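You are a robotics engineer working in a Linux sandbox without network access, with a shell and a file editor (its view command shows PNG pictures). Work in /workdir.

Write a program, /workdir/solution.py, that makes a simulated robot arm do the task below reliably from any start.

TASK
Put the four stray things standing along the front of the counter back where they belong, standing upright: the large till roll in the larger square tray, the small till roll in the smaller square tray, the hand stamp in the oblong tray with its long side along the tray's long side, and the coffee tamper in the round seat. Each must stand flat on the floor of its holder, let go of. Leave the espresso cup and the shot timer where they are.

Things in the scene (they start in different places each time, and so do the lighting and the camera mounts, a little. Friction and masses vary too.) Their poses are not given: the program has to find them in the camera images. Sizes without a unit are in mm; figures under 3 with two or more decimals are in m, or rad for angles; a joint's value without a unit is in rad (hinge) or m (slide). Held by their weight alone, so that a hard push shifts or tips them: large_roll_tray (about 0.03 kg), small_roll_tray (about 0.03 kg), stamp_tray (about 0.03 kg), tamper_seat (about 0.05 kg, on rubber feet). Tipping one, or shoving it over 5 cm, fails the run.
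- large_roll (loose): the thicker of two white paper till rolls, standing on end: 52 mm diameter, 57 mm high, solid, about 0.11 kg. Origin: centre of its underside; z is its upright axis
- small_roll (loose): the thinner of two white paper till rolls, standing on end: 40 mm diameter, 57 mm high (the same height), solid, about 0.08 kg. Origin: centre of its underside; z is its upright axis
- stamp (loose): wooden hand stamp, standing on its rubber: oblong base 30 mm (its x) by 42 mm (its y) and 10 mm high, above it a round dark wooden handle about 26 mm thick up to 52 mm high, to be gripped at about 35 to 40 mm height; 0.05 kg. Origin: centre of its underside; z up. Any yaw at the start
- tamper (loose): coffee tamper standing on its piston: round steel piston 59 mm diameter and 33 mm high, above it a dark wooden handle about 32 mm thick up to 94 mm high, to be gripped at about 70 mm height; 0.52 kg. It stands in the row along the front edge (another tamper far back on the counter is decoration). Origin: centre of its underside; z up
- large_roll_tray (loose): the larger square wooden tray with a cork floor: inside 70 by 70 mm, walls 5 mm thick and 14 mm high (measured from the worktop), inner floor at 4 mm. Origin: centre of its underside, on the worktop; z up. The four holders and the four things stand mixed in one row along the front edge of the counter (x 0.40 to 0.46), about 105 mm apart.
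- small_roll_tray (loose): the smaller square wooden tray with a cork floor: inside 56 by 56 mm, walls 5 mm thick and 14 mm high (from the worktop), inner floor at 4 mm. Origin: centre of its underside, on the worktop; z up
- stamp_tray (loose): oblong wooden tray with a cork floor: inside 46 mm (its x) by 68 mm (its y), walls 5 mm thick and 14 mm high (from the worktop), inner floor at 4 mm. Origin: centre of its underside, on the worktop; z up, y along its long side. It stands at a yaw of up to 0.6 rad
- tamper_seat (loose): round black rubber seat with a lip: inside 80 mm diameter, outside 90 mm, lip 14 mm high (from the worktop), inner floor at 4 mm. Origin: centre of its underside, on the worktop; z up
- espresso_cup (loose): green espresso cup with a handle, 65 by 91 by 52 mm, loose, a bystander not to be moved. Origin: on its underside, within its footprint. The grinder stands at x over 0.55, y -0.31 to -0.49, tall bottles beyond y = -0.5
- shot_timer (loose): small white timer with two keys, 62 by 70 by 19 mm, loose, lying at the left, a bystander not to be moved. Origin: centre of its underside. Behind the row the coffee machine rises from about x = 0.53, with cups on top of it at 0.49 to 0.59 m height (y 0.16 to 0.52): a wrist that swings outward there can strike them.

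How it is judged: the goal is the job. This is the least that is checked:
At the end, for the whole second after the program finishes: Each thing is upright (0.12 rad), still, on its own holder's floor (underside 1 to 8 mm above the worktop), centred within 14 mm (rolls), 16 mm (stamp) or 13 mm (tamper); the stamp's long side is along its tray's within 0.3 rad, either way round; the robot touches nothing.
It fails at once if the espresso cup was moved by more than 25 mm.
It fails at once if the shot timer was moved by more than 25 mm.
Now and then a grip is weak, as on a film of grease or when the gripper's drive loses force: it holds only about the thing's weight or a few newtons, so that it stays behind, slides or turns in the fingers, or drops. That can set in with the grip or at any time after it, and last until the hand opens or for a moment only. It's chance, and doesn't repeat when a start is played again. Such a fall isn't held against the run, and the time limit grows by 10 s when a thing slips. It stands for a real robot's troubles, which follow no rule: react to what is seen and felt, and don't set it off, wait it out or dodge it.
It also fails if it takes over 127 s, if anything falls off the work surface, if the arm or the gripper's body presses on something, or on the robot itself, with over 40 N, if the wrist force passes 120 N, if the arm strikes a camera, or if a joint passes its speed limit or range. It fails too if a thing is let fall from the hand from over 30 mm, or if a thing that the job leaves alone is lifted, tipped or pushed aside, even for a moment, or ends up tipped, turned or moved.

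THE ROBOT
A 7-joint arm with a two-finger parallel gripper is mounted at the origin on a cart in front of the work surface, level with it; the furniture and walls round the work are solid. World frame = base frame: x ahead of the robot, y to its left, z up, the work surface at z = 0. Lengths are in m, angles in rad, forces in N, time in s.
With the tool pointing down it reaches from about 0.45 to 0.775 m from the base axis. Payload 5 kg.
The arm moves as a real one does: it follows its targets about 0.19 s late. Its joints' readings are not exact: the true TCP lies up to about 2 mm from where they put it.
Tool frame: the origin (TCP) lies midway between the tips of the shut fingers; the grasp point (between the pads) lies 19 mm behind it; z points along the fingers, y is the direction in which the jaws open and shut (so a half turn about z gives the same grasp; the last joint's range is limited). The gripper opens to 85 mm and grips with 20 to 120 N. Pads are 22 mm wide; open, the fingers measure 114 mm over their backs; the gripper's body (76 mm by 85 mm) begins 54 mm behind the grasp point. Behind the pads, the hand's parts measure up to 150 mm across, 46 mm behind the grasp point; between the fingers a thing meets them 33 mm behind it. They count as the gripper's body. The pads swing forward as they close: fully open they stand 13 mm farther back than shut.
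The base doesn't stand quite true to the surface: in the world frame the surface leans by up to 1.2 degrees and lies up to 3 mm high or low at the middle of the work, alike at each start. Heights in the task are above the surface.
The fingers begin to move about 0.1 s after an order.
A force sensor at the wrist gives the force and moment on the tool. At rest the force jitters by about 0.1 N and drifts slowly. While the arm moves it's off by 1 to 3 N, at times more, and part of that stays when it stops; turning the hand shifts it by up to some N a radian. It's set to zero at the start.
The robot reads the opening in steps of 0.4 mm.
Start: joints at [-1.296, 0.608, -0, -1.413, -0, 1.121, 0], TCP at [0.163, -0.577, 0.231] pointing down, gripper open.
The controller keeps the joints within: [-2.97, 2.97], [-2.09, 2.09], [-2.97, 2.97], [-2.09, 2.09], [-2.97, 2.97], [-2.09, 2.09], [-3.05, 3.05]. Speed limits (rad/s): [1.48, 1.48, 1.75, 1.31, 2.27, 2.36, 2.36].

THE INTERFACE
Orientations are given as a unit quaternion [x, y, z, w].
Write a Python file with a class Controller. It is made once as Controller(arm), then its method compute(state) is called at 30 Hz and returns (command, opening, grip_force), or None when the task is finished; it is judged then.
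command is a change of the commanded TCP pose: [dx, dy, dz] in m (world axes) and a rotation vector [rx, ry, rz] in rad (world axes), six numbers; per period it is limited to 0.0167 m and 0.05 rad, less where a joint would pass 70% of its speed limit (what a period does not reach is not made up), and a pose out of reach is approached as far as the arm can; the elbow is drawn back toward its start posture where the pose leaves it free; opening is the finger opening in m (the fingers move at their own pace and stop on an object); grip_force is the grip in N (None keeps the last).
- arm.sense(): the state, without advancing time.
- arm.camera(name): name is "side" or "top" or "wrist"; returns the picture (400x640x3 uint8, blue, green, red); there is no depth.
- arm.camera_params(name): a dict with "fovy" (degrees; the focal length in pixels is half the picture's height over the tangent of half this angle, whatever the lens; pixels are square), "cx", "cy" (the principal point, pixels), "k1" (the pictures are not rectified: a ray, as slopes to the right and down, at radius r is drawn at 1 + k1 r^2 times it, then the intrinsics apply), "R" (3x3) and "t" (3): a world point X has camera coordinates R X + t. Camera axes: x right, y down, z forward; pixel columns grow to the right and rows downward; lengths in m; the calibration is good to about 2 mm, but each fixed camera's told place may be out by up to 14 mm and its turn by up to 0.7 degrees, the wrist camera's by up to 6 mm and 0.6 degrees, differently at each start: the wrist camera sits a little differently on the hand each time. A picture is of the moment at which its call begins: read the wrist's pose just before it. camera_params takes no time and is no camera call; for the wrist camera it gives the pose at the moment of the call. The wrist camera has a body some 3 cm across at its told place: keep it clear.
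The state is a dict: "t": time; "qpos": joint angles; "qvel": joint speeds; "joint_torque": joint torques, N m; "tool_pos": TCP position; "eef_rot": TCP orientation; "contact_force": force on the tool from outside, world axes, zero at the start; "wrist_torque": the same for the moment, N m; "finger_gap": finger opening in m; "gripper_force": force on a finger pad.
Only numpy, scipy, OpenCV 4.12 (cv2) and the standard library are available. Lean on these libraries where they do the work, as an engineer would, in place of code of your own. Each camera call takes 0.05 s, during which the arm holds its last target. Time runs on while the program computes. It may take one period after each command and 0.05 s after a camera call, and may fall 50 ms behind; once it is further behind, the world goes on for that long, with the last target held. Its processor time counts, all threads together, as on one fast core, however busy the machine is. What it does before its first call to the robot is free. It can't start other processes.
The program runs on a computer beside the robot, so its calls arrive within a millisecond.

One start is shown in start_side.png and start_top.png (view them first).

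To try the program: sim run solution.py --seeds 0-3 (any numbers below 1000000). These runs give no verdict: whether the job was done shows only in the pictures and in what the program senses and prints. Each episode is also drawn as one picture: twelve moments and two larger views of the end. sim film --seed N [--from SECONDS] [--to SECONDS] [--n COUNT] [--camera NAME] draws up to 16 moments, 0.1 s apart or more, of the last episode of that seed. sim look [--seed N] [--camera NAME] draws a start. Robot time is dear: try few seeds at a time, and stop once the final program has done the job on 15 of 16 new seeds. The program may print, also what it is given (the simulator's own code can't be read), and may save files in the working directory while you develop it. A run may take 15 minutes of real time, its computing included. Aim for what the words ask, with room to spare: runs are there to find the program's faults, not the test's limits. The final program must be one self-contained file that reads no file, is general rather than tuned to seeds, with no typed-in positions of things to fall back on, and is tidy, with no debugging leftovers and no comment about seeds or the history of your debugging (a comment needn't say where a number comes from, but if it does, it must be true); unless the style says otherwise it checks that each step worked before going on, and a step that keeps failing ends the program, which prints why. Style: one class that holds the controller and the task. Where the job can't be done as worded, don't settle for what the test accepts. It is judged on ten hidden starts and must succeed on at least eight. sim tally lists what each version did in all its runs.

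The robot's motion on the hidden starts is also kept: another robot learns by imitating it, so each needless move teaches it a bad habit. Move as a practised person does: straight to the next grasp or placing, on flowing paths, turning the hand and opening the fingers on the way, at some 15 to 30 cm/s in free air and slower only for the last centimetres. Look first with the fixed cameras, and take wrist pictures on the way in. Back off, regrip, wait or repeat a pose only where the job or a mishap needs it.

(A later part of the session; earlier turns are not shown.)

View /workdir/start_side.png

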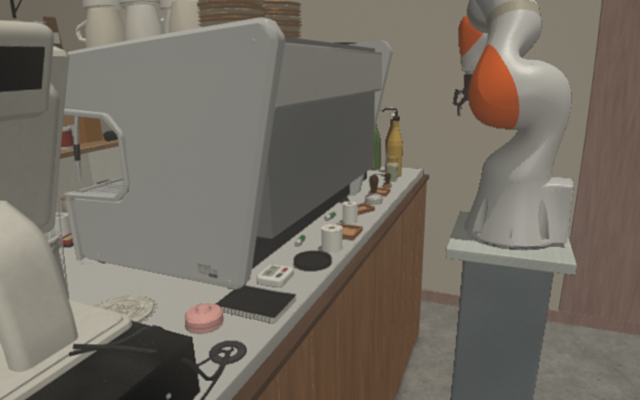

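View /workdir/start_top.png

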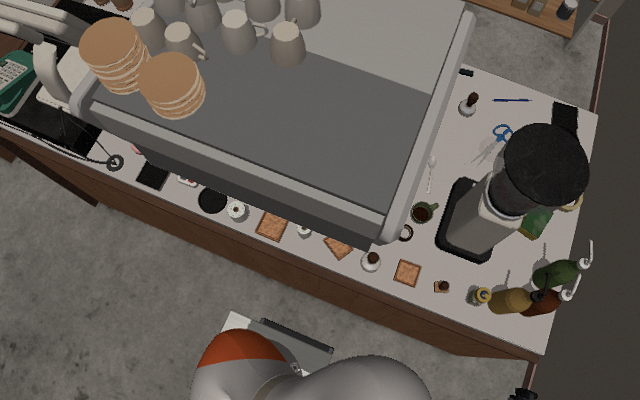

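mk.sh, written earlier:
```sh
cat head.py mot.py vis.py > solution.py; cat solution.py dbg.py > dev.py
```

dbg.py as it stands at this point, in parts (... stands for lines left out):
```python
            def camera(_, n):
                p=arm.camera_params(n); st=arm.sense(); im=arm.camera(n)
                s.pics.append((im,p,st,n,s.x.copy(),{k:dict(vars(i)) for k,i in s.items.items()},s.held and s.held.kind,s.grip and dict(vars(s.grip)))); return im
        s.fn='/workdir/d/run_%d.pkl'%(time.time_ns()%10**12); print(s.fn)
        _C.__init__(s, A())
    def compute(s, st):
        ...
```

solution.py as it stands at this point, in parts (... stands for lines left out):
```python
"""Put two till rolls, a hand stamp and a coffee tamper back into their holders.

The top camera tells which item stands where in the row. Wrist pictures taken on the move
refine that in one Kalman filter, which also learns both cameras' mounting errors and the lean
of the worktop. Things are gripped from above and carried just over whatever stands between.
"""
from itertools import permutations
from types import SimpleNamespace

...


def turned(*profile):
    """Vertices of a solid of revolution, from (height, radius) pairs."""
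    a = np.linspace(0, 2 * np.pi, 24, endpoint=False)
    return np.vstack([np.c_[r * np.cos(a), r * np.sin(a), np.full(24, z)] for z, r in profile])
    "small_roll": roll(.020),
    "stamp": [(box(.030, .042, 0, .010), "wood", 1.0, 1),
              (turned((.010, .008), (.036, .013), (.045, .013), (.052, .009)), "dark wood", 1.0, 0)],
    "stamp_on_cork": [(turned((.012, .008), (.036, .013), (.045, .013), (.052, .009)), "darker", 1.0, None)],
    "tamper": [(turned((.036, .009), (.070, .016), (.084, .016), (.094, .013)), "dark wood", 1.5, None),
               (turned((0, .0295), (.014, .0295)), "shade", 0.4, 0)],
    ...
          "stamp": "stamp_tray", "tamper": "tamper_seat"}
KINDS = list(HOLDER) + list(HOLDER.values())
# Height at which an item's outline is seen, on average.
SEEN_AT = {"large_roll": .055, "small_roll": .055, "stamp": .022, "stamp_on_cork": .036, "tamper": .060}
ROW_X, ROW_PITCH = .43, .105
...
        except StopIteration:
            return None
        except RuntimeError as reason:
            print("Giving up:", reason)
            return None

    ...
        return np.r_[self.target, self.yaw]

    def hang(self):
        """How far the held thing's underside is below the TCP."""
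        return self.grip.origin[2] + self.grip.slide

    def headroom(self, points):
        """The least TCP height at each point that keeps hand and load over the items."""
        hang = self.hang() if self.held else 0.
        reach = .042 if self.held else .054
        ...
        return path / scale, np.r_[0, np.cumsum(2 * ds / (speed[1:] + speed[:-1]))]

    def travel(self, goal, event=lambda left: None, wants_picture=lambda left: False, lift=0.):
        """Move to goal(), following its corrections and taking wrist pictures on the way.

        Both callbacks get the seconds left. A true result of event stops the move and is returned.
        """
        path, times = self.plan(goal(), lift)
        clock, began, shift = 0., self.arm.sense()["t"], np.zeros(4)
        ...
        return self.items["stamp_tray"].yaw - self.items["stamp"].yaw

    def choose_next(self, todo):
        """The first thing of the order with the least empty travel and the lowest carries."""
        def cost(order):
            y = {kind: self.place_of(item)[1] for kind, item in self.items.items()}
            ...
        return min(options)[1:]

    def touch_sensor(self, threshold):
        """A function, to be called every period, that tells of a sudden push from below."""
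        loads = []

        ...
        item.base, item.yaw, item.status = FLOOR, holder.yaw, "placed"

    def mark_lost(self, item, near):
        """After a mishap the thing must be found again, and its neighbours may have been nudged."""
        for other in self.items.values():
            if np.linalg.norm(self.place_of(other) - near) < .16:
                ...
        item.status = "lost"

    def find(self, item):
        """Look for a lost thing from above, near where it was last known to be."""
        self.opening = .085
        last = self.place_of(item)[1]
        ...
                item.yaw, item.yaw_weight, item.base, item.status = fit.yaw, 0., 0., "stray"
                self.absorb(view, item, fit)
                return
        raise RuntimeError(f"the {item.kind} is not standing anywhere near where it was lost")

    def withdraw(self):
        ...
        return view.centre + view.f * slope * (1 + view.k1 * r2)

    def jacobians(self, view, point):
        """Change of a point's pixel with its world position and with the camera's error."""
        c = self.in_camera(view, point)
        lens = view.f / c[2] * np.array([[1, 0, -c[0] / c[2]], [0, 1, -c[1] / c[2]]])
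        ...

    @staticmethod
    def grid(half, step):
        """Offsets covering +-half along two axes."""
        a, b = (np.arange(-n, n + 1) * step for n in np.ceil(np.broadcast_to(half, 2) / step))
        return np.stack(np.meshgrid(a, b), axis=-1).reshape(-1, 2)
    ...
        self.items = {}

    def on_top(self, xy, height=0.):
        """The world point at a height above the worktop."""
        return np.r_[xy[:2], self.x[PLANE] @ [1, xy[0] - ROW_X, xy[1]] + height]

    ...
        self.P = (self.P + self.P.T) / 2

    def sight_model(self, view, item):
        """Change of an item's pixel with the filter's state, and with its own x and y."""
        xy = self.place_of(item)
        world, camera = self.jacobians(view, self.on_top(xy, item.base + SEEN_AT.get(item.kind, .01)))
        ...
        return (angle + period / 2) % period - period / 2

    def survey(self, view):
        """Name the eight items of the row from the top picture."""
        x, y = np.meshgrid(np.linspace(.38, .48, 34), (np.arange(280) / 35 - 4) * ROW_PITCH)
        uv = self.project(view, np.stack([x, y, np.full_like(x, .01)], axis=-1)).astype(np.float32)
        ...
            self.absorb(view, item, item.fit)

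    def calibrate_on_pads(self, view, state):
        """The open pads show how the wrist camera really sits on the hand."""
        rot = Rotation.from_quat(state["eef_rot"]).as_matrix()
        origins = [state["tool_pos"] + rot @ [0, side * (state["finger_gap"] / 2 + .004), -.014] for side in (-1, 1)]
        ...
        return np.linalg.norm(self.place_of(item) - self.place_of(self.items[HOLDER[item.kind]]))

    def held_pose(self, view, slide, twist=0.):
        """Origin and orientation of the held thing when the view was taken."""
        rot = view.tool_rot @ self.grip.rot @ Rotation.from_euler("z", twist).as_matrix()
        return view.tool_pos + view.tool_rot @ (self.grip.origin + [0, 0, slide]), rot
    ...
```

```bash
cd /workdir; cat > solution.py <<'E'
"""Put two till rolls, a hand stamp and a coffee tamper back into their holders.

The top camera tells which item stands where in the row. Wrist pictures taken on the move
refine that in one Kalman filter, which also learns both cameras' mounting errors and the lean
of the worktop. Things are gripped from above, carried just over whatever stands between, set
down by touch and confirmed by sight. A hand pose is (x, y, z, yaw), the tool pointing down.
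"""
from itertools import permutations
from types import SimpleNamespace

import cv2
import numpy as np
from scipy.ndimage import gaussian_filter1d
from scipy.optimize import linear_sum_assignment
from scipy.spatial.transform import Rotation

cv2.setNumThreads(1)


def turned(*profile):
    """Vertices of a solid of revolution, from (height, radius) pairs."""
    a = np.linspace(0, 2 * np.pi, 24, endpoint=False)
    return np.vstack([np.c_[r * np.cos(a), r * np.sin(a), np.full(24, z)] for z, r in profile])


def box(dx, dy, z0, z1):
    return np.array([[i * dx / 2, j * dy / 2, z] for i in (-1, 1) for j in (-1, 1) for z in (z0, z1)])


def roll(radius):
    """A till roll: its cardboard core, its top and its body."""
    return [(turned((.057, .0087)), "wood", 3.0, None),
            (turned((.057, radius)), "shade", 0.6, None),
            (turned((0, radius), (.057, radius)), "shade", 0.4, None)]


# Convex parts of each shape: (vertices, what its outline looks like, weight, part that hides it).
STAMP_HANDLE = turned((.010, .008), (.036, .013), (.045, .013), (.052, .009))
SHAPES = {
    "large_roll": roll(.026),
    "small_roll": roll(.020),
    "stamp": [(box(.030, .042, 0, .010), "wood", 1.0, 1), (STAMP_HANDLE, "dark wood", 1.0, 0)],
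    "stamp_on_cork": [(STAMP_HANDLE, "darker", 1.0, None)],
    "tamper": [(turned((.036, .009), (.070, .016), (.084, .016), (.094, .013)), "dark wood", 1.5, None),
               (turned((0, .0295), (.014, .0295)), "shade", 0.4, 0)],
    "large_roll_tray": [(box(.080, .080, 0, .014), "wood", 1.0, None)],
    "small_roll_tray": [(box(.066, .066, 0, .014), "wood", 1.0, None)],
    "stamp_tray": [(box(.056, .078, 0, .014), "wood", 1.0, None)],
    "tamper_seat": [(turned((0, .045), (.014, .045)), "black", 1.0, None)],
    "pad": [(box(.021, .0065, -.0375, 0), "any", 1.0, None)],
}
# The turn that maps an item onto itself; items not listed are round.
SYMMETRY = {"stamp": np.pi, "stamp_tray": np.pi, "large_roll_tray": np.pi / 2, "small_roll_tray": np.pi / 2}
# The mean height of a shape's outline; 10 mm for those not listed.
SEEN_AT = {"large_roll": .055, "small_roll": .055, "stamp": .022, "stamp_on_cork": .036, "tamper": .060}
HOLDER = {"large_roll": "large_roll_tray", "small_roll": "small_roll_tray",
          "stamp": "stamp_tray", "tamper": "tamper_seat"}
KINDS = list(HOLDER) + list(HOLDER.values())

# Height, footprint radius, width in the jaws, TCP height over the underside, opening and grip force.
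# The grips are light because the arm is stiff: their friction caps the force of setting down.
THINGS = {
    "large_roll": SimpleNamespace(top=.057, radius=.026, width=.052, grip_z=.016, opening=.078, force=22),
    "small_roll": SimpleNamespace(top=.057, radius=.020, width=.040, grip_z=.018, opening=.074, force=22),
    "stamp": SimpleNamespace(top=.052, radius=.026, width=.026, grip_z=.019, opening=.054, force=20),
    "tamper": SimpleNamespace(top=.094, radius=.030, width=.032, grip_z=.050, opening=.060, force=30),
}
FIRM_GRIP, FULLY_OPEN = 80, .085
RIM, FLOOR, HOLDER_RADIUS = .014, .004, .055
ROW_X, ROW_PITCH = .43, .105

PERIOD = 1 / 30
CRUISE, CREEP, ACCELERATION = .26, .011, .8
YAW_ARM = .22  # length of path that a radian of turning counts as
MAX_TWIST = 2.78  # of the last joint, short of its limit
MIN_REACH = .435
CLEARANCE = .016
LIFT = .035  # straight up from a grip, so that a thing that stays behind is not dragged
MAX_TRIES = 5

# Layout of the filter's state. First come x and y of the eight items, then each camera's
# shift and turn, then the worktop's height and slopes.
CAMERA = {"wrist": slice(16, 22), "top": slice(22, 28)}
PLANE = slice(28, 31)
PRIOR = np.r_[[.03] * 16, [.003] * 3, [.006] * 3, [.008] * 3, [.007] * 3, .002, .012, .012]


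class Controller:
    """An item's status is stray, held, placed (not yet confirmed), home or lost; holders stay stray."""

    def __init__(self, arm):
        self.arm = arm
        self.state = arm.sense()
        self.x, self.P = np.zeros(len(PRIOR)), np.diag(PRIOR ** 2)
        self.items, self.white = {}, {}
        self.take_over_pose()
        self.yaw = self.target_rot.as_euler("ZYX")[0]
        self.opening, self.force = FULLY_OPEN, 20
        self.held = self.grip = None
        self.last_picture = 0.
        self.script = self.run()

    def compute(self, state):
        self.state = state
        try:
            return next(self.script), self.opening, self.force
        except StopIteration:
            print("All four things are in their holders.")
        except RuntimeError as reason:
            print("Giving up:", reason)
        return None

    # ------------------------------------------------------------------ task

    def run(self):
        self.survey(self.picture("top"))
        self.calibrate_on_pads(self.picture("wrist"))
        things = [self.items[kind] for kind in THINGS]
        while any(item.status != "home" for item in things):
            lost = [item for item in things if item.status == "lost"]
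            todo = [item.kind for item in things if item.status == "stray"]
            if lost:
                yield from self.find(lost[0])
                yield from self.put_away(lost[0])
            elif todo:
                yield from self.put_away(self.choose_next(todo))
            else:
                yield from self.confirm(things)

    def choose_next(self, todo):
        """The first thing of the order with the least empty travel and the lowest carries."""
        def cost(order):
            y = {kind: self.place_of(item)[1] for kind, item in self.items.items()}
            here, total = self.target[1], 0.
            for kind in order:
                low, high = sorted((y[kind], y[HOLDER[kind]]))
                height = max([THINGS[k].top for k in THINGS if low < y[k] < high], default=RIM)
                total += abs(y[kind] - here) + 4 * height
                here = y[kind] = y[HOLDER[kind]]
            return total
        return self.items[min(permutations(todo), key=cost)[0]]

    def put_away(self, item):
        """Pick a thing and place it, gripping it anew for as long as it stays where it was."""
        while item.status == "stray":
            item.tries += 1
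            if item.tries > MAX_TRIES:
                raise RuntimeError(f"the {item.kind} is not in its holder after {MAX_TRIES} tries")
            yaw, turn = self.choose_yaws(item)
            if (yield from self.approach(item, yaw)) and (yield from self.close_on(item)):
                yield from self.carry(item, turn)

    def choose_yaws(self, item):
        """The hand's yaw for picking, and for the stamp the turn from there to placing."""
        here, there = self.place_of(item), self.place_of(self.items[HOLDER[item.kind]])
        if item.kind != "stamp":
            return self.easy_yaw(here), 0.
        options = []
        for turn in self.wrap(self.stamp_turn(), np.pi) + np.array([-np.pi, 0, np.pi]):
            yaw = max((self.easy_yaw(here) + self.easy_yaw(there) - turn) / 2,
                      self.least_yaw(here), self.least_yaw(there) - turn)
            options.append((max(yaw, yaw + turn) + .3 * abs(turn), yaw, turn))
        return min(options)[1:]

    def stamp_turn(self):
        return self.items["stamp_tray"].yaw - self.items["stamp"].yaw

    @staticmethod
    def least_yaw(xy):
        return np.arctan2(xy[1], xy[0]) - MAX_TWIST

    def easy_yaw(self, xy):
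        """The yaw that keeps the wrist camera on the robot's side, away from the machine."""
        return max(-np.pi, self.least_yaw(xy))

    def approach(self, item, yaw):
        """Bring the open fingers round a thing; tells whether they got there."""
        thing = THINGS[item.kind]
        start, seen_before, touched = self.state["tool_pos"], item.sightings, self.touch_sensor(12)

        def goal():
            return np.r_[self.on_top(self.place_of(item), item.base + thing.grip_z), yaw]

        def event(left):
            if self.opening < thing.opening or np.linalg.norm(self.state["tool_pos"][:2] - start[:2]) > .02:
                self.opening = thing.opening
            if touched():
                return "the fingers met something"
            if left < .4 and np.trace(self.P[item.index, item.index]) > .009 ** 2:
                return "it is not seen where it should be"
            return None

        def wants_picture(left):
            unsure = item.sightings - seen_before < 2 or left < .8
            return left > .3 and self.picture_due() and (self.check_due() or unsure and self.distance_to(item) < .16)

        trouble = yield from self.travel(goal, event, wants_picture)
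        if trouble:
            yield self.halt(.01)
            self.mark_lost(item, self.place_of(item), trouble)
            return False
        yield from self.arrive(.005)
        return True

    def close_on(self, item):
        """Close the fingers; tells whether they hold the thing with their full force."""
        thing = THINGS[item.kind]
        self.opening, self.force = 0., thing.force
        strong = yield from self.wait_for(lambda: self.state["gripper_force"] > .5 * thing.force, .7)
        gap = self.state["finger_gap"]
        if np.linalg.norm(self.state["tool_pos"] - self.target) > .002:
            self.take_over_pose()

        # The gap tells the two rolls apart better than any picture.
        other = self.items.get({"large_roll": "small_roll", "small_roll": "large_roll"}.get(item.kind))
        if other and not other.tries and abs(gap - THINGS[other.kind].width) < .004:
            item.kind, other.kind = other.kind, item.kind
            self.items.update({item.kind: item, other.kind: other})

        fits = abs(gap - THINGS[item.kind].width) < .006
        if not (fits and strong):
            yield from self.let_go(thing.opening)
            if fits:
                print(f"The grip on the {item.kind} is weak: gripping again.")
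            else:
                self.mark_lost(item, self.place_of(item), f"the fingers closed to {gap * 1000:.0f} mm")
            return False
        rot = Rotation.from_quat(self.state["eef_rot"]).as_matrix()
        offset = rot[:2, 0] @ (self.place_of(item) - self.state["tool_pos"][:2])
        self.grip = SimpleNamespace(at=self.state["tool_pos"], offset=offset, gap=gap,
                                    rot=rot.T @ Rotation.from_euler("z", item.yaw).as_matrix(),
                                    slide=0., twist=0., slipped=False, seen_at=None)
        self.held, item.status = item, "held"
        return True

    def hang(self):
        """How far the held thing's underside is below the TCP."""
        return self.grip.at[2] - self.on_top(self.grip.at, self.held.base)[2] + self.grip.slide

    def pose_over(self, xy, height, yaw):
        """The pose that holds the thing just over a spot, with more room if it has slipped."""
        xy = xy - self.grip.offset * np.array([np.cos(yaw), np.sin(yaw)])
        return np.r_[self.on_top(xy, height + self.hang() + .002 + .003 * self.grip.slipped), yaw]

    def dropped(self):
        return self.state["finger_gap"] < self.grip.gap - .006

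    def carry(self, item, turn):
        """Take the held thing to its holder and set it down."""
        thing, holder, grip = THINGS[item.kind], self.items[HOLDER[item.kind]], self.grip
        first_yaw, touched = self.yaw, self.touch_sensor(12)

        def goal():
            spot = self.place_of(holder)
            yaw = self.easy_yaw(spot)
            if item.kind == "stamp":
                yaw = first_yaw + turn + self.wrap(self.stamp_turn() - grip.twist - turn, np.pi)
                yaw = max(yaw, self.least_yaw(spot) - .15)
            return self.pose_over(spot, FLOOR, yaw)

        def event(left):
            if self.dropped():
                return "dropped"
            if touched() and left < .6:
                return "touched"
            if grip.slide and np.linalg.norm(self.state["tool_pos"][:2] - grip.at[:2]) < .015:
                return "left behind"
            if not grip.slipped and (grip.slide or self.state["gripper_force"] < .4 * thing.force):
                print(f"The {item.kind} is slipping: squeezing harder.")
                grip.slipped = True
            self.force = FIRM_GRIP if grip.slipped and left > .5 else thing.force
            return None

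        def wants_picture(left):
            if grip.seen_at is None:
                return self.state["tool_pos"][2] > grip.at[2] + .006
            return self.picture_due(.2) if grip.slipped else left > .4 and self.picture_due()

        outcome = yield from self.travel(goal, event, wants_picture, LIFT)
        self.force = thing.force
        if outcome == "left behind":
            yield from self.put_back(item)
            return
        if outcome == "dropped" and np.linalg.norm(self.state["tool_pos"] - goal()[:3]) > .015:
            yield self.halt()
            self.held = None
            self.mark_lost(item, self.state["tool_pos"][:2], "it fell from the fingers")
            return
        sits_high = yield from self.set_down(goal, outcome == "touched")
        self.set_place(item, self.place_of(holder), .003)
        item.base, item.yaw, item.status = FLOOR, holder.yaw, "placed"
        if sits_high:
            self.mark_lost(item, self.place_of(holder), "it stopped above its holder's floor")

    def put_back(self, item):
        """Stand a thing that slid at lift-off where it was, ready for a fresh grip."""
        print(f"The {item.kind} slid at lift-off: gripping again.")
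        spot, yaw, touched = self.place_of(item), self.yaw, self.touch_sensor(12)
        if self.grip.seen_at[2] - self.grip.at[2] - self.grip.slide > .005:
            def goal():
                return self.pose_over(spot, item.base, yaw)

            felt = yield from self.travel(goal, lambda left: touched() or self.dropped())
            yield from self.set_down(goal, felt)
        else:
            self.opening = THINGS[item.kind].opening
            yield self.step_to(np.r_[self.grip.at[:2], self.state["tool_pos"][2], yaw])
            yield from self.let_go(self.opening)
        self.set_place(item, spot, .007)
        item.status, item.yaw_weight = "stray", min(item.yaw_weight, .5)
        self.look()

    def set_down(self, goal, felt):
        """Creep down until the thing stands, and let go. Tells whether it stopped too high."""
        touched, opening = self.touch_sensor(6), THINGS[self.held.kind].opening
        while not felt and not self.dropped() and self.target[2] > goal()[2] - .012:
            yield self.step_to(self.pose() - [0, 0, CREEP * PERIOD, 0])
            felt = touched()
        height = self.state["tool_pos"][2]
        early = felt and height > goal()[2] + .003
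        if not early:
            self.opening = opening
        yield self.halt(.0005)
        if early:
            self.look()
            early = height > goal()[2] + .003
        yield from self.let_go(opening)
        return early

    def let_go(self, opening):
        self.opening = opening
        enough = min(self.grip.gap + .008, opening - .002) if self.held else opening - .004
        if not (yield from self.wait_for(lambda: self.state["finger_gap"] > enough, 3.)):
            raise RuntimeError("the fingers do not open")
        self.held = None

    def confirm(self, things):
        """Rise clear of the last thing, then go and look at any that is not yet confirmed."""
        up = self.pose()
        up[2] = max(up[2], self.headroom(up[None, :2])[0] + .005)
        yield from self.travel(lambda: up, wants_picture=lambda left: self.check_due() and self.picture_due(.2))
        yield from self.arrive(.01)
        self.look()
        for item in things:
            if item.status == "placed":
                yield from self.look_from(self.place_of(item)[1], THINGS[item.kind].top + .025)
            if item.status == "placed":
                self.mark_lost(item, self.place_of(item), "it is not seen upright in its holder")
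                return

    def mark_lost(self, item, near, why):
        """After a mishap the thing must be found again, and its neighbours may have been nudged."""
        print(f"Looking for the {item.kind}: {why}.")
        for other in self.items.values():
            if np.linalg.norm(self.place_of(other) - near) < .16:
                self.P[other.index, other.index] += np.eye(2) * .007 ** 2
                other.yaw_weight = 0.
                if other.status == "home":
                    other.status = "placed"
        self.set_place(item, near, .03)
        item.status = "lost"

    def look_from(self, y, height):
        """Stop over the row and take a picture."""
        pose = np.r_[ROW_X - .005, y, height, self.easy_yaw((ROW_X, y))]
        pose[2] = max(height, self.headroom(pose[None, :2])[0])
        yield from self.travel(lambda: pose)
        yield from self.arrive(.002)
        return self.look()

    def find(self, item):
        """Look for a lost thing from above, near where it was last known to be."""
        self.opening = THINGS[item.kind].opening
        for y in np.clip(self.place_of(item)[1] + np.array([0, .12, -.12]), -.38, .38):
            view = yield from self.look_from(y, .10)
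            if self.search(view, item, y):
                return
        raise RuntimeError(f"the {item.kind} is not standing anywhere near where it was lost")

    # ------------------------------------------------------------------ motion

    def pose(self):
        return np.r_[self.target, self.yaw]

    def take_over_pose(self):
        """Count the commanded pose from where the resting arm is."""
        self.target = self.state["tool_pos"].copy()
        self.target_rot = Rotation.from_quat(self.state["eef_rot"])

    def step_to(self, pose):
        """The command that takes the target to a pose, as far as one period allows."""
        move = pose[:3] - self.target
        turn = (Rotation.from_euler("ZX", [pose[3], np.pi]) * self.target_rot.inv()).as_rotvec()
        move *= min(1, .014 / (np.linalg.norm(move) + 1e-12))
        turn *= min(1, .046 / (np.linalg.norm(turn) + 1e-12))
        self.target = self.target + move
        self.target_rot = Rotation.from_rotvec(turn) * self.target_rot
        self.yaw = pose[3]
        return np.r_[move, turn]

    def halt(self, rise=0.):
        return self.step_to(np.r_[self.state["tool_pos"] + [0, 0, rise], self.yaw])

    def wait_for(self, condition, timeout):
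        end = self.state["t"] + timeout
        while not condition():
            if self.state["t"] > end:
                return False
            yield np.zeros(6)
        return True

    def arrive(self, tolerance):
        """Let the arm catch up with its target; if it comes to rest short of it, make that up."""
        pose = self.pose()
        for _ in range(2):
            if (yield from self.wait_for(lambda: np.linalg.norm(self.state["tool_pos"] - pose[:3]) < tolerance, .8)):
                return
            self.take_over_pose()
            yield from self.travel(lambda: pose)
        raise RuntimeError(f"the arm does not reach {pose[:3].round(3)}")

    def touch_sensor(self, threshold):
        """A function, to be called every period, that tells of a sudden push from below."""
        loads = [self.state["contact_force"][2]] * 10

        def touched():
            loads.append(self.state["contact_force"][2])
            return loads[-1] - np.median(loads[-10:-2]) > threshold
        return touched

    def headroom(self, points):
        """The least TCP height at each point that keeps hand and load over the items."""
        hang, reach = (self.hang(), .042) if self.held else (0., .054)
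        z = np.zeros(len(points))
        for item in self.items.values():
            if item is not self.held:
                thing = THINGS.get(item.kind)
                radius, top = (thing.radius, thing.top + item.base) if thing else (HOLDER_RADIUS, RIM)
                spot = self.on_top(self.place_of(item), top + hang + CLEARANCE)
                near = np.linalg.norm(points - spot[:2], axis=1) < radius + reach
                z[near] = np.maximum(z[near], spot[2])
        return z

    def route(self, goal, lift):
        """The corners of a way up, over the row and down to the goal."""
        start = self.pose()
        if not lift and np.linalg.norm(goal[:2] - start[:2]) < .012:
            return np.array([start, goal])
        u = np.linspace(0, 1, 120)
        over = start + u[:, None] * (goal - start)
        reach = min(MIN_REACH, np.hypot(*start[:2]), np.hypot(*goal[:2]))
        over[:, 0] = np.maximum(over[:, 0], np.sqrt(np.maximum(reach ** 2 - over[:, 1] ** 2, 0)))
        z = np.maximum(over[:, 2], self.headroom(over[:, :2]))
        z[0] = max(z[0], start[2] + lift)
        z[[0, -1]] += np.minimum(z[[0, -1]] - over[[0, -1], 2], .008)  # what rounding the corners takes off
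        hull = cv2.convexHull(np.float32(np.r_[np.c_[u, z], [[0, -1], [1, -1]]]))[:, 0]
        over[:, 2] = np.interp(u, *np.array(sorted(p for p in hull.tolist() if p[1] > -1)).T)
        return np.vstack([start, over, goal])

    def plan(self, goal, lift):
        """The route with its corners rounded, and the time at which each point is passed."""
        scale = np.array([1, 1, 1, YAW_ARM])
        corners = self.route(goal, lift) * scale
        s = np.r_[0, np.cumsum(np.linalg.norm(np.diff(corners, axis=0), axis=1) + 1e-9)]
        even = np.linspace(0, s[-1], int(s[-1] / .002) + 4)
        path = np.stack([np.interp(even, s, c) for c in corners.T], axis=1)
        path = np.pad(path, ((30, 30), (0, 0)), mode="reflect", reflect_type="odd")
        path = gaussian_filter1d(path, 6, axis=0)[30:-30]

        ds = np.linalg.norm(np.diff(path, axis=0), axis=1) + 1e-9
        heading = np.diff(path, axis=0) / ds[:, None]
        bend = np.linalg.norm(np.diff(heading, axis=0), axis=1) / ds[1:]
        speed = np.r_[0, np.minimum(CRUISE, np.sqrt(ACCELERATION / (bend + 1e-6))), 0]
        to_go = np.r_[np.cumsum(ds[::-1])[::-1], 0]
        speed = np.minimum(speed, .04 + 3.5 * to_go)
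        for i in range(len(ds)):
            speed[i + 1] = min(speed[i + 1], np.sqrt(speed[i] ** 2 + 2 * ACCELERATION * ds[i]))
        for i in reversed(range(len(ds))):
            speed[i] = min(speed[i], np.sqrt(speed[i + 1] ** 2 + 2 * ACCELERATION * ds[i]))
        return path / scale, np.r_[0, np.cumsum(2 * ds / (speed[1:] + speed[:-1]))]

    def travel(self, goal, event=lambda left: None, wants_picture=lambda left: False, lift=0.):
        """Move to goal(), following its corrections and taking wrist pictures on the way.

        Both callbacks get the seconds left. A true result of event stops the move and is returned.
        """
        path, times = self.plan(goal(), lift)
        clock, began = 0., self.arm.sense()["t"]
        shift, limit = np.zeros(4), np.array([.002, .002, .003, .01])
        while True:
            left = times[-1] - clock
            result = event(left)
            if result:
                return result
            # The time that a picture takes is made up in the periods just before and after it.
            shoot = wants_picture(left)
            behind = self.arm.sense()["t"] + PERIOD - began - clock
            began += max(0., behind - 3 * PERIOD)
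            clock += np.clip(behind + shoot * PERIOD, PERIOD, 1.35 * PERIOD)
            wanted = goal() - path[-1]
            wanted[[0, 1, 3]] *= min(1, 2 * clock / times[-1])
            shift += np.clip(.3 * (wanted - shift), -limit, limit)
            yield self.step_to(np.array([np.interp(clock, times, c) for c in path.T]) + shift)
            if shoot:
                self.look()
            if clock >= times[-1] and np.all(np.abs(wanted - shift) < limit / 3):
                return None

    # ------------------------------------------------------------------ scene estimate

    def on_top(self, xy, height=0.):
        """The world point at a height above the worktop."""
        return np.r_[xy[:2], self.x[PLANE] @ [1, xy[0] - ROW_X, xy[1]] + height]

    def place_of(self, item):
        return self.x[item.index].copy()

    def set_place(self, item, xy, sigma):
        self.x[item.index] = xy
        self.P[item.index, :] = self.P[:, item.index] = 0
        self.P[item.index, item.index] = np.eye(2) * sigma ** 2

    def distance_to(self, item):
        return np.linalg.norm(self.place_of(item) - self.state["tool_pos"][:2])

    @staticmethod
    def wrap(angle, period):
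        return (angle + period / 2) % period - period / 2

    def update(self, H, residual, noise):
        gain = self.P @ H.T @ np.linalg.inv(H @ self.P @ H.T + noise)
        self.x += gain @ residual
        self.P -= gain @ H @ self.P
        self.P = (self.P + self.P.T) / 2

    def sight_model(self, view, item):
        """Change of an item's pixel with the filter's state, and with its own x and y."""
        xy = self.place_of(item)
        world, camera = self.jacobians(view, self.on_top(xy, item.base + SEEN_AT.get(item.kind, .01)))
        H = np.zeros((2, len(self.x)))
        H[:, item.index], H[:, CAMERA[view.name]] = world[:, :2], camera
        H[:, PLANE] = np.outer(world[:, 2], [1, xy[0] - ROW_X, xy[1]])
        return H, world[:, :2]

    def absorb(self, view, item, fit):
        """Add a fit to the estimate, trusting it only across the edges that were seen."""
        H, to_pixels = self.sight_model(view, item)
        noise = .3 * np.linalg.inv(fit.support + 1e-3 * np.eye(2)) + np.eye(2) * (.0007 / fit.pixel) ** 2
        self.update(H, to_pixels @ (fit.xy - self.place_of(item)), noise)
        if fit.shape in SYMMETRY:
            weight = (fit.share / fit.pixel / 1000) ** 2 + 1e-9
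            item.yaw_weight += weight
            item.yaw += self.wrap(fit.yaw - item.yaw, SYMMETRY[fit.shape]) * weight / item.yaw_weight

    def survey(self, view):
        """Name the eight items of the row from the top picture."""
        # The phase of the wood colour along the row tells where its evenly spaced places are.
        x, y = np.meshgrid(np.linspace(.38, .48, 34), np.linspace(-4, 4, 280, endpoint=False) * ROW_PITCH)
        uv = self.project(view, np.stack([x, y, np.full_like(x, .01)], axis=-1)).astype(np.float32)
        wood = cv2.remap(view.maps, uv, None, cv2.INTER_LINEAR)[..., 0]
        phase = np.angle(np.sum(wood * np.exp(2j * np.pi * y / ROW_PITCH))) / (2 * np.pi) % 1
        fits = [[self.match(view, kind, (ROW_X, (phase + place) * ROW_PITCH), 0., np.array([.05, .021]),
                            np.pi if kind == "stamp" else .8) for kind in KINDS] for place in range(-4, 4)]
        chosen = linear_sum_assignment([[fit.score for fit in row] for row in fits], maximize=True)[1]
        for place, k in enumerate(chosen):
            fit = fits[place][k]
            if fit.share < .1:
                raise RuntimeError(f"the top camera does not show the {KINDS[k]}")
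            item = SimpleNamespace(kind=KINDS[k], index=slice(2 * place, 2 * place + 2), status="stray", base=0.,
                                   yaw=fit.yaw, yaw_weight=0., sightings=0, tries=0)
            self.items[item.kind] = item
            self.set_place(item, fit.xy, .03)
        for place, k in enumerate(chosen):
            self.absorb(view, self.items[KINDS[k]], fits[place][k])

    def calibrate_on_pads(self, view):
        """The open pads show how the wrist camera really sits on the hand."""
        for side in (-1, 1):
            tip = view.tool_pos + view.tool_rot @ [0, side * (self.state["finger_gap"] / 2 + .004), -.014]
            fit = self.best_shift(view, "pad", tip, [view.tool_rot], self.grid(20, .7), 1.2, 60)
            if fit.share > .25:
                H = np.zeros((2, len(self.x)))
                H[:, CAMERA["wrist"]] = self.jacobians(view, tip)[1]
                self.update(H, fit.shift, np.eye(2) * 1.5 ** 2)

    def picture_due(self, interval=.35):
        return self.state["t"] - self.last_picture >= interval

    def check_due(self):
        """Whether the hand is rising from, or passing, a thing that is not yet confirmed."""
        return any(item.status == "placed" and self.distance_to(item) < .15
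                   and self.state["tool_pos"][2] > THINGS[item.kind].grip_z + .012 for item in self.items.values())

    def look(self):
        """Take a wrist picture and learn from it about the held thing and the items in sight."""
        view = self.picture("wrist")
        if self.held:
            self.inspect_grip(view)
        for item in self.items.values():
            if item.status in ("stray", "placed") and self.in_sight(view, item):
                self.refine(view, item)
        return view

    def in_sight(self, view, item):
        point = self.on_top(self.place_of(item), SEEN_AT.get(item.kind, .01))
        (u, v), c = self.project(view, point), self.in_camera(view, point)
        return c[2] > .05 and np.linalg.norm(c) < .38 and 40 < u < 600 and 15 < v < 340

    def refine(self, view, item):
        """Measure one item near where it is expected; that also confirms a thing just set down."""
        H, to_pixels = self.sight_model(view, item)
        H = np.linalg.solve(to_pixels, H)
        span = np.minimum(3 * np.sqrt(np.diag(H @ self.P @ H.T)) + .003, .03)
        shape = "stamp_on_cork" if item.kind == "stamp" and item.base else item.kind
        yaw_span = np.pi if shape == "stamp" and item.yaw_weight < .5 else .2
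        fit = self.match(view, shape, self.place_of(item), item.yaw, span, yaw_span, item.base)
        if fit.share < .33:
            return
        self.absorb(view, item, fit)
        item.sightings += 1
        if item.status == "placed" and np.linalg.norm(fit.xy - self.place_of(self.items[HOLDER[item.kind]])) < .009:
            item.status = "home"

    def search(self, view, item, y):
        """Look for a lost thing standing near a place along the row; tells whether it was found."""
        others = [self.place_of(other) for other in self.items.values()
                  if other.kind in THINGS and other.status != "lost"]
        holders = [self.place_of(self.items[kind]) for kind in HOLDER.values()]
        fits = [self.match(view, item.kind, (x, y + dy), 0., .026, np.pi)
                for x in (.39, .44, .49) for dy in np.arange(-3, 4) * .05]
        fits = [fit for fit in fits if fit.share > .42]
        if item.kind == "stamp":
            fits = [fit for fit in fits if np.linalg.norm(holders - fit.xy, axis=1).min() > .03]
            on_cork = [self.match(view, "stamp_on_cork", xy, item.yaw, .025, 0., FLOOR)
                       for xy in holders if abs(xy[1] - y) < .16]
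            fits += [fit for fit in on_cork if fit.share > .7]
        fits = [fit for fit in fits if all(np.linalg.norm(fit.xy - other) > .035 for other in others)]
        if not fits:
            return False
        fit = max(fits, key=lambda fit: fit.share)
        item.base = FLOOR if np.linalg.norm(holders - fit.xy, axis=1).min() < .03 else 0.
        item.status, item.yaw, item.yaw_weight = "stray", fit.yaw, 0.
        self.set_place(item, fit.xy, .005)
        self.refine(view, item)
        return True

    def held_pose(self, view, slide, twist):
        """Origin and orientation of the held thing when the view was taken."""
        origin = view.tool_pos + view.tool_rot @ [self.grip.offset, 0, self.hang() - self.grip.slide + slide]
        return origin, view.tool_rot @ self.grip.rot @ Rotation.from_euler("z", twist).as_matrix()

    def inspect_grip(self, view):
        """See how far the held thing has slid down in the fingers, and whether the stamp has turned."""
        grip, kind = self.grip, self.held.kind

        def share(slide, twist):
            origin, rot = self.held_pose(view, slide, twist)
            return self.best_shift(view, kind, origin, [rot], self.grid(2, 1.), 3., 30).share

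        slides = grip.slide + np.r_[0, np.arange(2, 12)] * .003
        shares = [share(slide, grip.twist) for slide in slides]
        if max(shares) > max(.25, shares[0] + .12):
            grip.slide = slides[np.argmax(shares)]
        if kind == "stamp":
            twists = grip.twist + np.arange(-6, 7) * .1
            shares = [share(grip.slide, twist) for twist in twists]
            if max(shares) > max(.4, shares[6] + .15):
                grip.twist = twists[np.argmax(shares)]
        grip.seen_at = view.tool_pos

        # Blank the thing out, so that it is not taken for an item behind it.
        origin, rot = self.held_pose(view, grip.slide, grip.twist)
        corners = np.vstack([part[0] for part in SHAPES[kind]]) * [1.1, 1.1, 1] @ rot.T + origin
        cv2.fillConvexPoly(view.maps, cv2.convexHull(self.project(view, corners).astype(np.int32)), (0, 0, 0, 0))

    # ------------------------------------------------------------------ pictures

    def picture(self, name):
        state, params = self.arm.sense(), self.arm.camera_params(name)
        self.last_picture = state["t"]
        return self.make_view(name, self.arm.camera(name), params, state)

    def make_view(self, name, image, params, state):
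        """A picture with its camera, as maps of wood, black, plain (worktop, paper, steel) and lightness."""
        view = SimpleNamespace(name=name, R=np.array(params["R"]), t=np.array(params["t"]), k1=params["k1"],
                               f=image.shape[0] / 2 / np.tan(np.radians(params["fovy"]) / 2),
                               centre=np.array([params["cx"], params["cy"]]), tool_pos=state["tool_pos"],
                               tool_rot=Rotation.from_quat(state["eef_rot"]).as_matrix())
        b, g, r = (channel * np.float32(1 / white) for channel, white
                   in zip(cv2.split(cv2.GaussianBlur(image, (3, 3), .6)), self.white_level(view, image)))
        wood = np.clip(((r - b) / (r + b + .12) - .06) / .08, 0, 1)
        light = (r + g + b) / 3
        plain = np.clip((light - .36) / .1, 0, 1) * (1 - wood)
        view.maps = cv2.merge([wood, 1 - wood - plain, plain, light])
        if name == "wrist":
            view.maps = cv2.GaussianBlur(view.maps, (7, 7), 1.2)
        return view

    def white_level(self, view, image):
        """The colour of the lit worktop; the last one seen if this picture shows little of it."""
        x, y = np.meshgrid(np.linspace(.39, .47, 9), np.linspace(-.45, .45, 120))
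        uv = self.project(view, np.c_[x.ravel(), y.ravel(), np.zeros(x.size)])
        uv = uv[np.all((uv >= 0) & (uv < image.shape[1::-1]), axis=1)].astype(int)
        if len(uv) > 50:
            strip = image[uv[:, 1], uv[:, 0]]
            white = np.median(strip[np.argsort(strip.min(axis=1))[-len(strip) // 6:]], axis=0)
            if white.min() > .75 * self.white.get(view.name, np.full(3, 60.)).min():
                self.white[view.name] = white
        return self.white.get(view.name, np.full(3, 220.))

    def in_camera(self, view, points):
        error = self.x[CAMERA[view.name]]
        turn = cv2.Rodrigues(error[3:])[0]
        return points @ (turn @ view.R).T + (turn @ view.t + error[:3])

    def project(self, view, points):
        """Pixels of world points; those far outside the view are not folded back by the distortion."""
        c = self.in_camera(view, points)
        slope = c[..., :2] / np.maximum(c[..., 2:], .01)
        r2 = np.minimum((slope ** 2).sum(axis=-1, keepdims=True), 2.5)
        return view.centre + view.f * slope * (1 + view.k1 * r2)

    def jacobians(self, view, point):
        """Change of a point's pixel with its world position and with the camera's error."""
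        c = self.in_camera(view, point)
        lens = view.f / c[2] * np.array([[1, 0, -c[0] / c[2]], [0, 1, -c[1] / c[2]]])
        return lens @ view.R, lens @ np.c_[np.eye(3), np.cross(np.eye(3), c).T]

    def outlines(self, view, shape, origin, rot, count):
        """Per part: points on its outline, their outward normals, their weight, and the part's look."""
        hulls = [cv2.convexHull(self.project(view, part[0] @ rot.T + origin).astype(np.float32))[:, 0]
                 for part in SHAPES[shape]]
        result = []
        for hull, (_, look, weight, cover) in zip(hulls, SHAPES[shape]):
            side = np.roll(hull, -1, axis=0) - hull
            length = np.hypot(*side.T)
            end = np.cumsum(length)
            s = (np.arange(count) + .5) / count * end[-1]
            i = np.searchsorted(end, s)
            along = side[i] / length[i, None]
            points = hull[i] + along * (s - end[i] + length[i])[:, None]
            keep = np.array([cover is None or cv2.pointPolygonTest(hulls[cover], p, False) < 0
                             for p in points.tolist()])
            if keep.any():
                result.append((points[keep], along[keep, ::-1] * [1, -1], weight * end[-1] / count, look))
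        return result

    @staticmethod
    def edge_scores(view, points, normals, look, shifts, reach):
        """For each shift and outline point: how well the picture shows that edge there, at most 1."""
        bleed = .8 if view.name == "wrist" and look in ("wood", "dark wood", "black") else 0.
        inner, outer = (cv2.remap(view.maps, (shifts[:, None] + (points + d * normals)).astype(np.float32),
                                  None, cv2.INTER_LINEAR) for d in (-reach - bleed, reach - bleed))
        wood, black, plain, light = np.moveaxis(inner, -1, 0)
        out_wood, out_black, out_plain, out_light = np.moveaxis(outer, -1, 0)
        if look == "wood":  # black beside it is either deep shadow or something that hides it
            return wood * (out_plain + .45 * out_black) - .5 * plain - .3 * out_wood
        if look in ("shade", "any"):
            step = np.abs(light - out_light) / .3
            if look == "shade":
                return np.sqrt(np.minimum(step, 1)) * plain * (1 - .6 * out_black)
            return np.minimum(step + np.abs(wood - out_wood), 1)
        darker = np.clip(np.log((out_light + .05) / (light + .05)) / .5, -.5, 1)
        if look == "dark wood":
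            return (wood + .6 * black) * np.maximum(out_plain, .7 * darker) - .5 * plain - .3 * out_wood
        if look == "black":
            return black * np.maximum(out_plain, .7 * darker) - .5 * plain - .1 * out_black
        return darker * (1 - plain)

    def best_shift(self, view, shape, origin, rots, shifts, reach, count):
        """The orientation and image shift at which a shape's outline fits the picture best.

        score is the length of outline seen, share its part of the whole, support its directions.
        """
        best = None
        for index, rot in enumerate(rots):
            parts = self.outlines(view, shape, origin, rot, count)
            scores = [w * self.edge_scores(view, p, n, look, shifts, reach) for p, n, w, look in parts]
            total = sum(s.sum(axis=1) for s in scores)
            k = total.argmax()
            if best is None or total[k] > best[0]:
                best = total[k], index, k, parts, scores
        score, index, k, parts, scores = best
        normals = np.vstack([part[1] for part in parts])
        seen = np.maximum(np.concatenate([s[k] for s in scores]), 0)
        whole = sum(len(p) * w for p, _, w, _ in parts)
        return SimpleNamespace(shape=shape, score=score, share=score / whole, index=index, shift=shifts[k],
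                               support=(normals.T * seen) @ normals / whole)

    @staticmethod
    def grid(half, step):
        """Offsets covering +-half along two axes."""
        a, b = (np.arange(-n, n + 1) * step for n in np.ceil(np.broadcast_to(half, 2) / step))
        return np.stack(np.meshgrid(a, b), axis=-1).reshape(-1, 2)

    def match(self, view, shape, xy, yaw, span, yaw_span, base=0.):
        """Fit a standing shape within xy +- span and yaw +- yaw_span, coarse to fine."""
        xy = np.array(xy, float)
        to_pixels = self.jacobians(view, self.on_top(xy, base + SEEN_AT.get(shape, .01)))[0][:, :2]
        pixel = 1 / np.sqrt(abs(np.linalg.det(to_pixels)))
        coarse = np.clip(.0025 / pixel, 1, 2.5)
        yaw_span = min(yaw_span, SYMMETRY.get(shape, 0) / 2)
        for half, step, yaw_half, yaw_step, reach, count in (
                (span, coarse * pixel, yaw_span, .2, coarse * 1.4, 24),
                (coarse * pixel * 1.2, coarse * pixel * .3, .12 * (yaw_span > 0), .04, coarse * 1.2, 40)):
            n = round(yaw_half / yaw_step)
            yaws = yaw + np.arange(-n, n + 1) * yaw_step
            fit = self.best_shift(view, shape, self.on_top(xy, base), Rotation.from_euler("z", yaws).as_matrix(),
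                                  self.grid(half, step) @ to_pixels.T, reach, count)
            xy, yaw = xy + np.linalg.solve(to_pixels, fit.shift), yaws[fit.index]
        fit.xy, fit.yaw, fit.pixel, fit.score = xy, yaw, pixel, fit.score * pixel
        return fit
E
cat > dbg.py <<'E'

import pickle, time
_C = Controller
class Controller(_C):
    def __init__(s, arm):
        s.pics=[]; s.log=[]; s.notes=[]; s.dz=[]
        class A:
            sense=staticmethod(arm.sense); camera_params=staticmethod(arm.camera_params)
            def camera(_, n):
                p=arm.camera_params(n); st=arm.sense(); im=arm.camera(n)
                s.pics.append((im,p,st,n,s.x.copy(),{k:dict(vars(i)) for k,i in s.items.items()},s.held and s.held.kind,s.grip and dict(vars(s.grip)))); return im
        s.fn='/workdir/d/run_%d.pkl'%(time.time_ns()%10**13); print(s.fn)
        _C.__init__(s, A())
    def match(s,view,shape,xy,*a):
        f=_C.match(s,view,shape,xy,*a)
        if view.name=='wrist': s.notes.append('%.2f %s %.2f %s %s %.2f'%(s.last_picture,shape,f.share,f.xy.round(3),((f.xy-xy)*1e3).round(1),f.yaw))
        return f
    def let_go(s,o):
        if s.held: s.dz.append('%s@%.1f dz%.1f sl%.0f tw%.1f'%(s.held.kind,s.state['t'],1e3*(s.state['tool_pos'][2]-s.hang()-s.on_top(s.state['tool_pos'],FLOOR)[2]),s.grip.slide*1e3,s.grip.twist))
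        yield from _C.let_go(s,o)
    def compute(s, st):
        r=_C.compute(s, st)
        s.log.append(dict(st,target=s.pose(),op=s.opening,F=s.force,held=s.held and s.held.kind))
        if r is None:
            print(s.dz); print({k:(1e3*(s.place_of(s.items[k])-s.place_of(s.items[h]))).round(1).tolist() for k,h in HOLDER.items()}, 'q7 %.2f'%max(l['qpos'][6] for l in s.log))
            pickle.dump((s.pics,s.log),open(s.fn,'wb')); open(s.fn[:-3]+'txt','w').write('\n'.join(s.notes))
        return r
E
echo 'cat solution.py dbg.py > dev.py' > mk.sh; mkdir -p old; mv d/run_* head.py mot.py vis.py old/; sh mk.sh; sim run dev.py --seeds 8-19 | grep -v drawn
```

```text
seed 8: ran (24.38 s, 0.3 s of it while the program computed)
  peaks (forces smoothed over 0.04 s; joint_speed as a share of its limit): {'wrist_N': 39.75, 'joint_speed': 0.43}
  printed:
    /workdir/d/run_3033898234304.pkl
    All four things are in their holders.
    ['stamp@6.5 dz-2.0 sl0 tw0.0', 'small_roll@12.2 dz2.4 sl0 tw0.0', 'tamper@17.1 dz-1.7 sl0 tw0.0', 'large_roll@22.2 dz-1.4 sl0 tw0.0']
    {'large_roll': [-0.3, 0.4], 'small_roll': [0.2, -0.4], 'stamp': [-0.9, 0.5], 'tamper': [-1.2, -0.5]} q7 2.93
seed 9: ran (21.88 s, 0.32 s of it while the program computed)
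  peaks (forces smoothed over 0.04 s; joint_speed as a share of its limit): {'wrist_N': 37.11, 'joint_speed': 0.47}
  printed:
    /workdir/d/run_3033941289615.pkl
    All four things are in their holders.
    ['large_roll@6.6 dz-2.0 sl0 tw0.0', 'stamp@10.8 dz-0.0 sl0 tw0.0', 'small_roll@15.8 dz-0.1 sl0 tw0.0', 'tamper@19.7 dz0.3 sl0 tw0.0']
    {'large_roll': [-2.4, 0.7], 'small_roll': [-0.2, 0.4], 'stamp': [-1.2, 0.5], 'tamper': [-1.1, -0.4]} q7 2.89
seed 10: ran (21.79 s, 0.33 s of it while the program computed)
  peaks (forces smoothed over 0.04 s; joint_speed as a share of its limit): {'wrist_N': 39.14, 'joint_speed': 0.48}
  printed:
    /workdir/d/run_3033870216694.pkl
    All four things are in their holders.
    ['tamper@5.9 dz0.4 sl0 tw0.0', 'small_roll@11.1 dz-1.2 sl0 tw0.0', 'stamp@15.6 dz-0.1 sl0 tw0.0', 'large_roll@19.6 dz-0.3 sl0 tw0.0']
    {'large_roll': [0.4, 1.2], 'small_roll': [-0.8, -0.4], 'stamp': [-1.0, 0.5], 'tamper': [-0.5, -0.0]} q7 2.85
seed 11: ran (25.91 s, 0.36 s of it while the program computed)
  peaks (forces smoothed over 0.04 s; joint_speed as a share of its limit): {'wrist_N': 27.34, 'joint_speed': 0.49}
  printed:
    /workdir/d/run_3033869519173.pkl
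    All four things are in their holders.
    ['small_roll@8.8 dz-6.3 sl0 tw0.0', 'stamp@14.1 dz-0.1 sl0 tw0.0', 'large_roll@19.6 dz-8.3 sl0 tw0.0', 'tamper@23.7 dz-0.2 sl0 tw0.0']
    {'large_roll': [-0.8, 0.6], 'small_roll': [-1.9, 2.6], 'stamp': [0.4, 1.1], 'tamper': [-1.0, -0.1]} q7 2.89
seed 12: ran (25.42 s, 0.38 s of it while the program computed)
  peaks (forces smoothed over 0.04 s; joint_speed as a share of its limit): {'wrist_N': 37.91, 'joint_speed': 0.47}
  printed:
    /workdir/d/run_3077976883651.pkl
    All four things are in their holders.
    ['large_roll@8.0 dz-8.3 sl0 tw0.0', 'stamp@14.1 dz0.3 sl0 tw0.0', 'tamper@19.1 dz-0.5 sl0 tw0.0', 'small_roll@23.2 dz-0.4 sl0 tw0.0']
    {'large_roll': [-0.6, 0.3], 'small_roll': [-0.0, 0.4], 'stamp': [0.4, 1.0], 'tamper': [-1.6, -0.0]} q7 2.82
seed 13: ran (21.92 s, 0.33 s of it while the program computed)
  peaks (forces smoothed over 0.04 s; joint_speed as a share of its limit): {'wrist_N': 42.29, 'joint_speed': 0.47}
  printed:
    /workdir/d/run_3107307318970.pkl
    All four things are in their holders.
    ['small_roll@6.8 dz-0.9 sl0 tw0.0', 'tamper@10.8 dz0.2 sl0 tw0.0', 'large_roll@15.8 dz-0.3 sl0 tw0.0', 'stamp@19.8 dz-0.5 sl0 tw0.0']
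    {'large_roll': [-0.1, 0.2], 'small_roll': [-1.2, 0.8], 'stamp': [0.1, 0.2], 'tamper': [-1.0, 0.0]} q7 2.89
seed 14: ran (22.02 s, 0.37 s of it while the program computed)
  peaks (forces smoothed over 0.04 s; joint_speed as a share of its limit): {'wrist_N': 49.16, 'joint_speed': 0.47}
  printed:
    /workdir/d/run_3117399178858.pkl
    All four things are in their holders.
    ['small_roll@5.8 dz-1.5 sl0 tw0.0', 'large_roll@9.8 dz-0.3 sl0 tw0.0', 'stamp@15.3 dz0.1 sl0 tw0.0', 'tamper@19.8 dz-0.2 sl0 tw0.0']
    {'large_roll': [-0.5, 0.1], 'small_roll': [-1.6, 1.2], 'stamp': [0.2, 0.1], 'tamper': [-1.4, -1.0]} q7 2.83
seed 15: ran (25.04 s, 0.39 s of it while the program computed)
  peaks (forces smoothed over 0.04 s; joint_speed as a share of its limit): {'wrist_N': 44.42, 'joint_speed': 0.48}
  printed:
    /workdir/d/run_3120489474159.pkl
    The stamp slid at lift-off: gripping again.
    All four things are in their holders.
    ['stamp@5.7 dz-10.3 sl6 tw0.0', 'stamp@8.3 dz-1.1 sl0 tw0.0', 'tamper@13.1 dz1.2 sl0 tw0.0', 'large_roll@17.1 dz0.3 sl0 tw0.0', 'small_roll@22.8 dz-8.4 sl0 tw0.0']
    {'large_roll': [0.5, 0.8], 'small_roll': [-1.6, 0.6], 'stamp': [-0.9, 2.3], 'tamper': [-1.0, 2.5]} q7 2.91
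seed 16: ran (26.91 s, 0.31 s of it while the program computed)
  peaks (forces smoothed over 0.04 s; joint_speed as a share of its limit): {'wrist_N': 43.5, 'joint_speed': 0.5}
  printed:
    /workdir/d/run_3143546634840.pkl
    The tamper slid at lift-off: gripping again.
    All four things are in their holders.
    ['stamp@6.6 dz-1.3 sl0 tw0.0', 'large_roll@13.3 dz-8.4 sl0 tw0.0', 'tamper@17.4 dz-10.1 sl6 tw0.0', 'tamper@19.7 dz0.2 sl0 tw0.0', 'small_roll@24.7 dz-0.2 sl0 tw0.0']
    {'large_roll': [-0.9, -0.6], 'small_roll': [-0.0, 0.0], 'stamp': [-1.6, -0.3], 'tamper': [-0.6, 0.5]} q7 2.92
seed 17: ran (24.93 s, 0.38 s of it while the program computed)
  peaks (forces smoothed over 0.04 s; joint_speed as a share of its limit): {'wrist_N': 31.32, 'joint_speed': 0.5}
  printed:
    /workdir/d/run_3158076597403.pkl
    All four things are in their holders.
    ['stamp@7.0 dz-1.3 sl0 tw0.0', 'tamper@11.0 dz0.2 sl0 tw0.0', 'large_roll@16.9 dz-0.1 sl0 tw0.0', 'small_roll@22.7 dz-0.3 sl0 tw0.0']
    {'large_roll': [0.2, 0.3], 'small_roll': [0.4, 0.4], 'stamp': [-0.9, 0.0], 'tamper': [-0.1, -0.5]} q7 2.93
seed 18: ran (26.72 s, 0.35 s of it while the program computed)
  peaks (forces smoothed over 0.04 s; joint_speed as a share of its limit): {'wrist_N': 40.79, 'joint_speed': 0.47}
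  printed:
    /workdir/d/run_3166258351235.pkl
    The tamper slid at lift-off: gripping again.
    All four things are in their holders.
    ['large_roll@9.1 dz-8.4 sl0 tw0.0', 'tamper@13.1 dz-10.1 sl6 tw0.0', 'tamper@15.5 dz0.4 sl0 tw0.0', 'stamp@19.6 dz-0.2 sl0 tw0.0', 'small_roll@24.5 dz-8.2 sl0 tw0.0']
    {'large_roll': [-1.8, -0.7], 'small_roll': [0.4, 0.4], 'stamp': [-0.8, 0.6], 'tamper': [-0.4, 0.7]} q7 2.88
seed 19: ran (23.17 s, 0.38 s of it while the program computed)
  peaks (forces smoothed over 0.04 s; joint_speed as a share of its limit): {'wrist_N': 34.67, 'joint_speed': 0.39}
  printed:
    /workdir/d/run_3210738334040.pkl
    The tamper is slipping: squeezing harder.
    All four things are in their holders.
    ['stamp@6.5 dz-0.1 sl0 tw0.0', 'small_roll@11.2 dz0.9 sl0 tw0.0', 'large_roll@16.2 dz1.0 sl0 tw0.0', 'tamper@20.9 dz-5.5 sl6 tw0.0']
    {'large_roll': [-0.6, 2.4], 'small_roll': [0.5, 1.6], 'stamp': [-0.4, -0.2], 'tamper': [-1.4, -0.8]} q7 2.90
12 run
```

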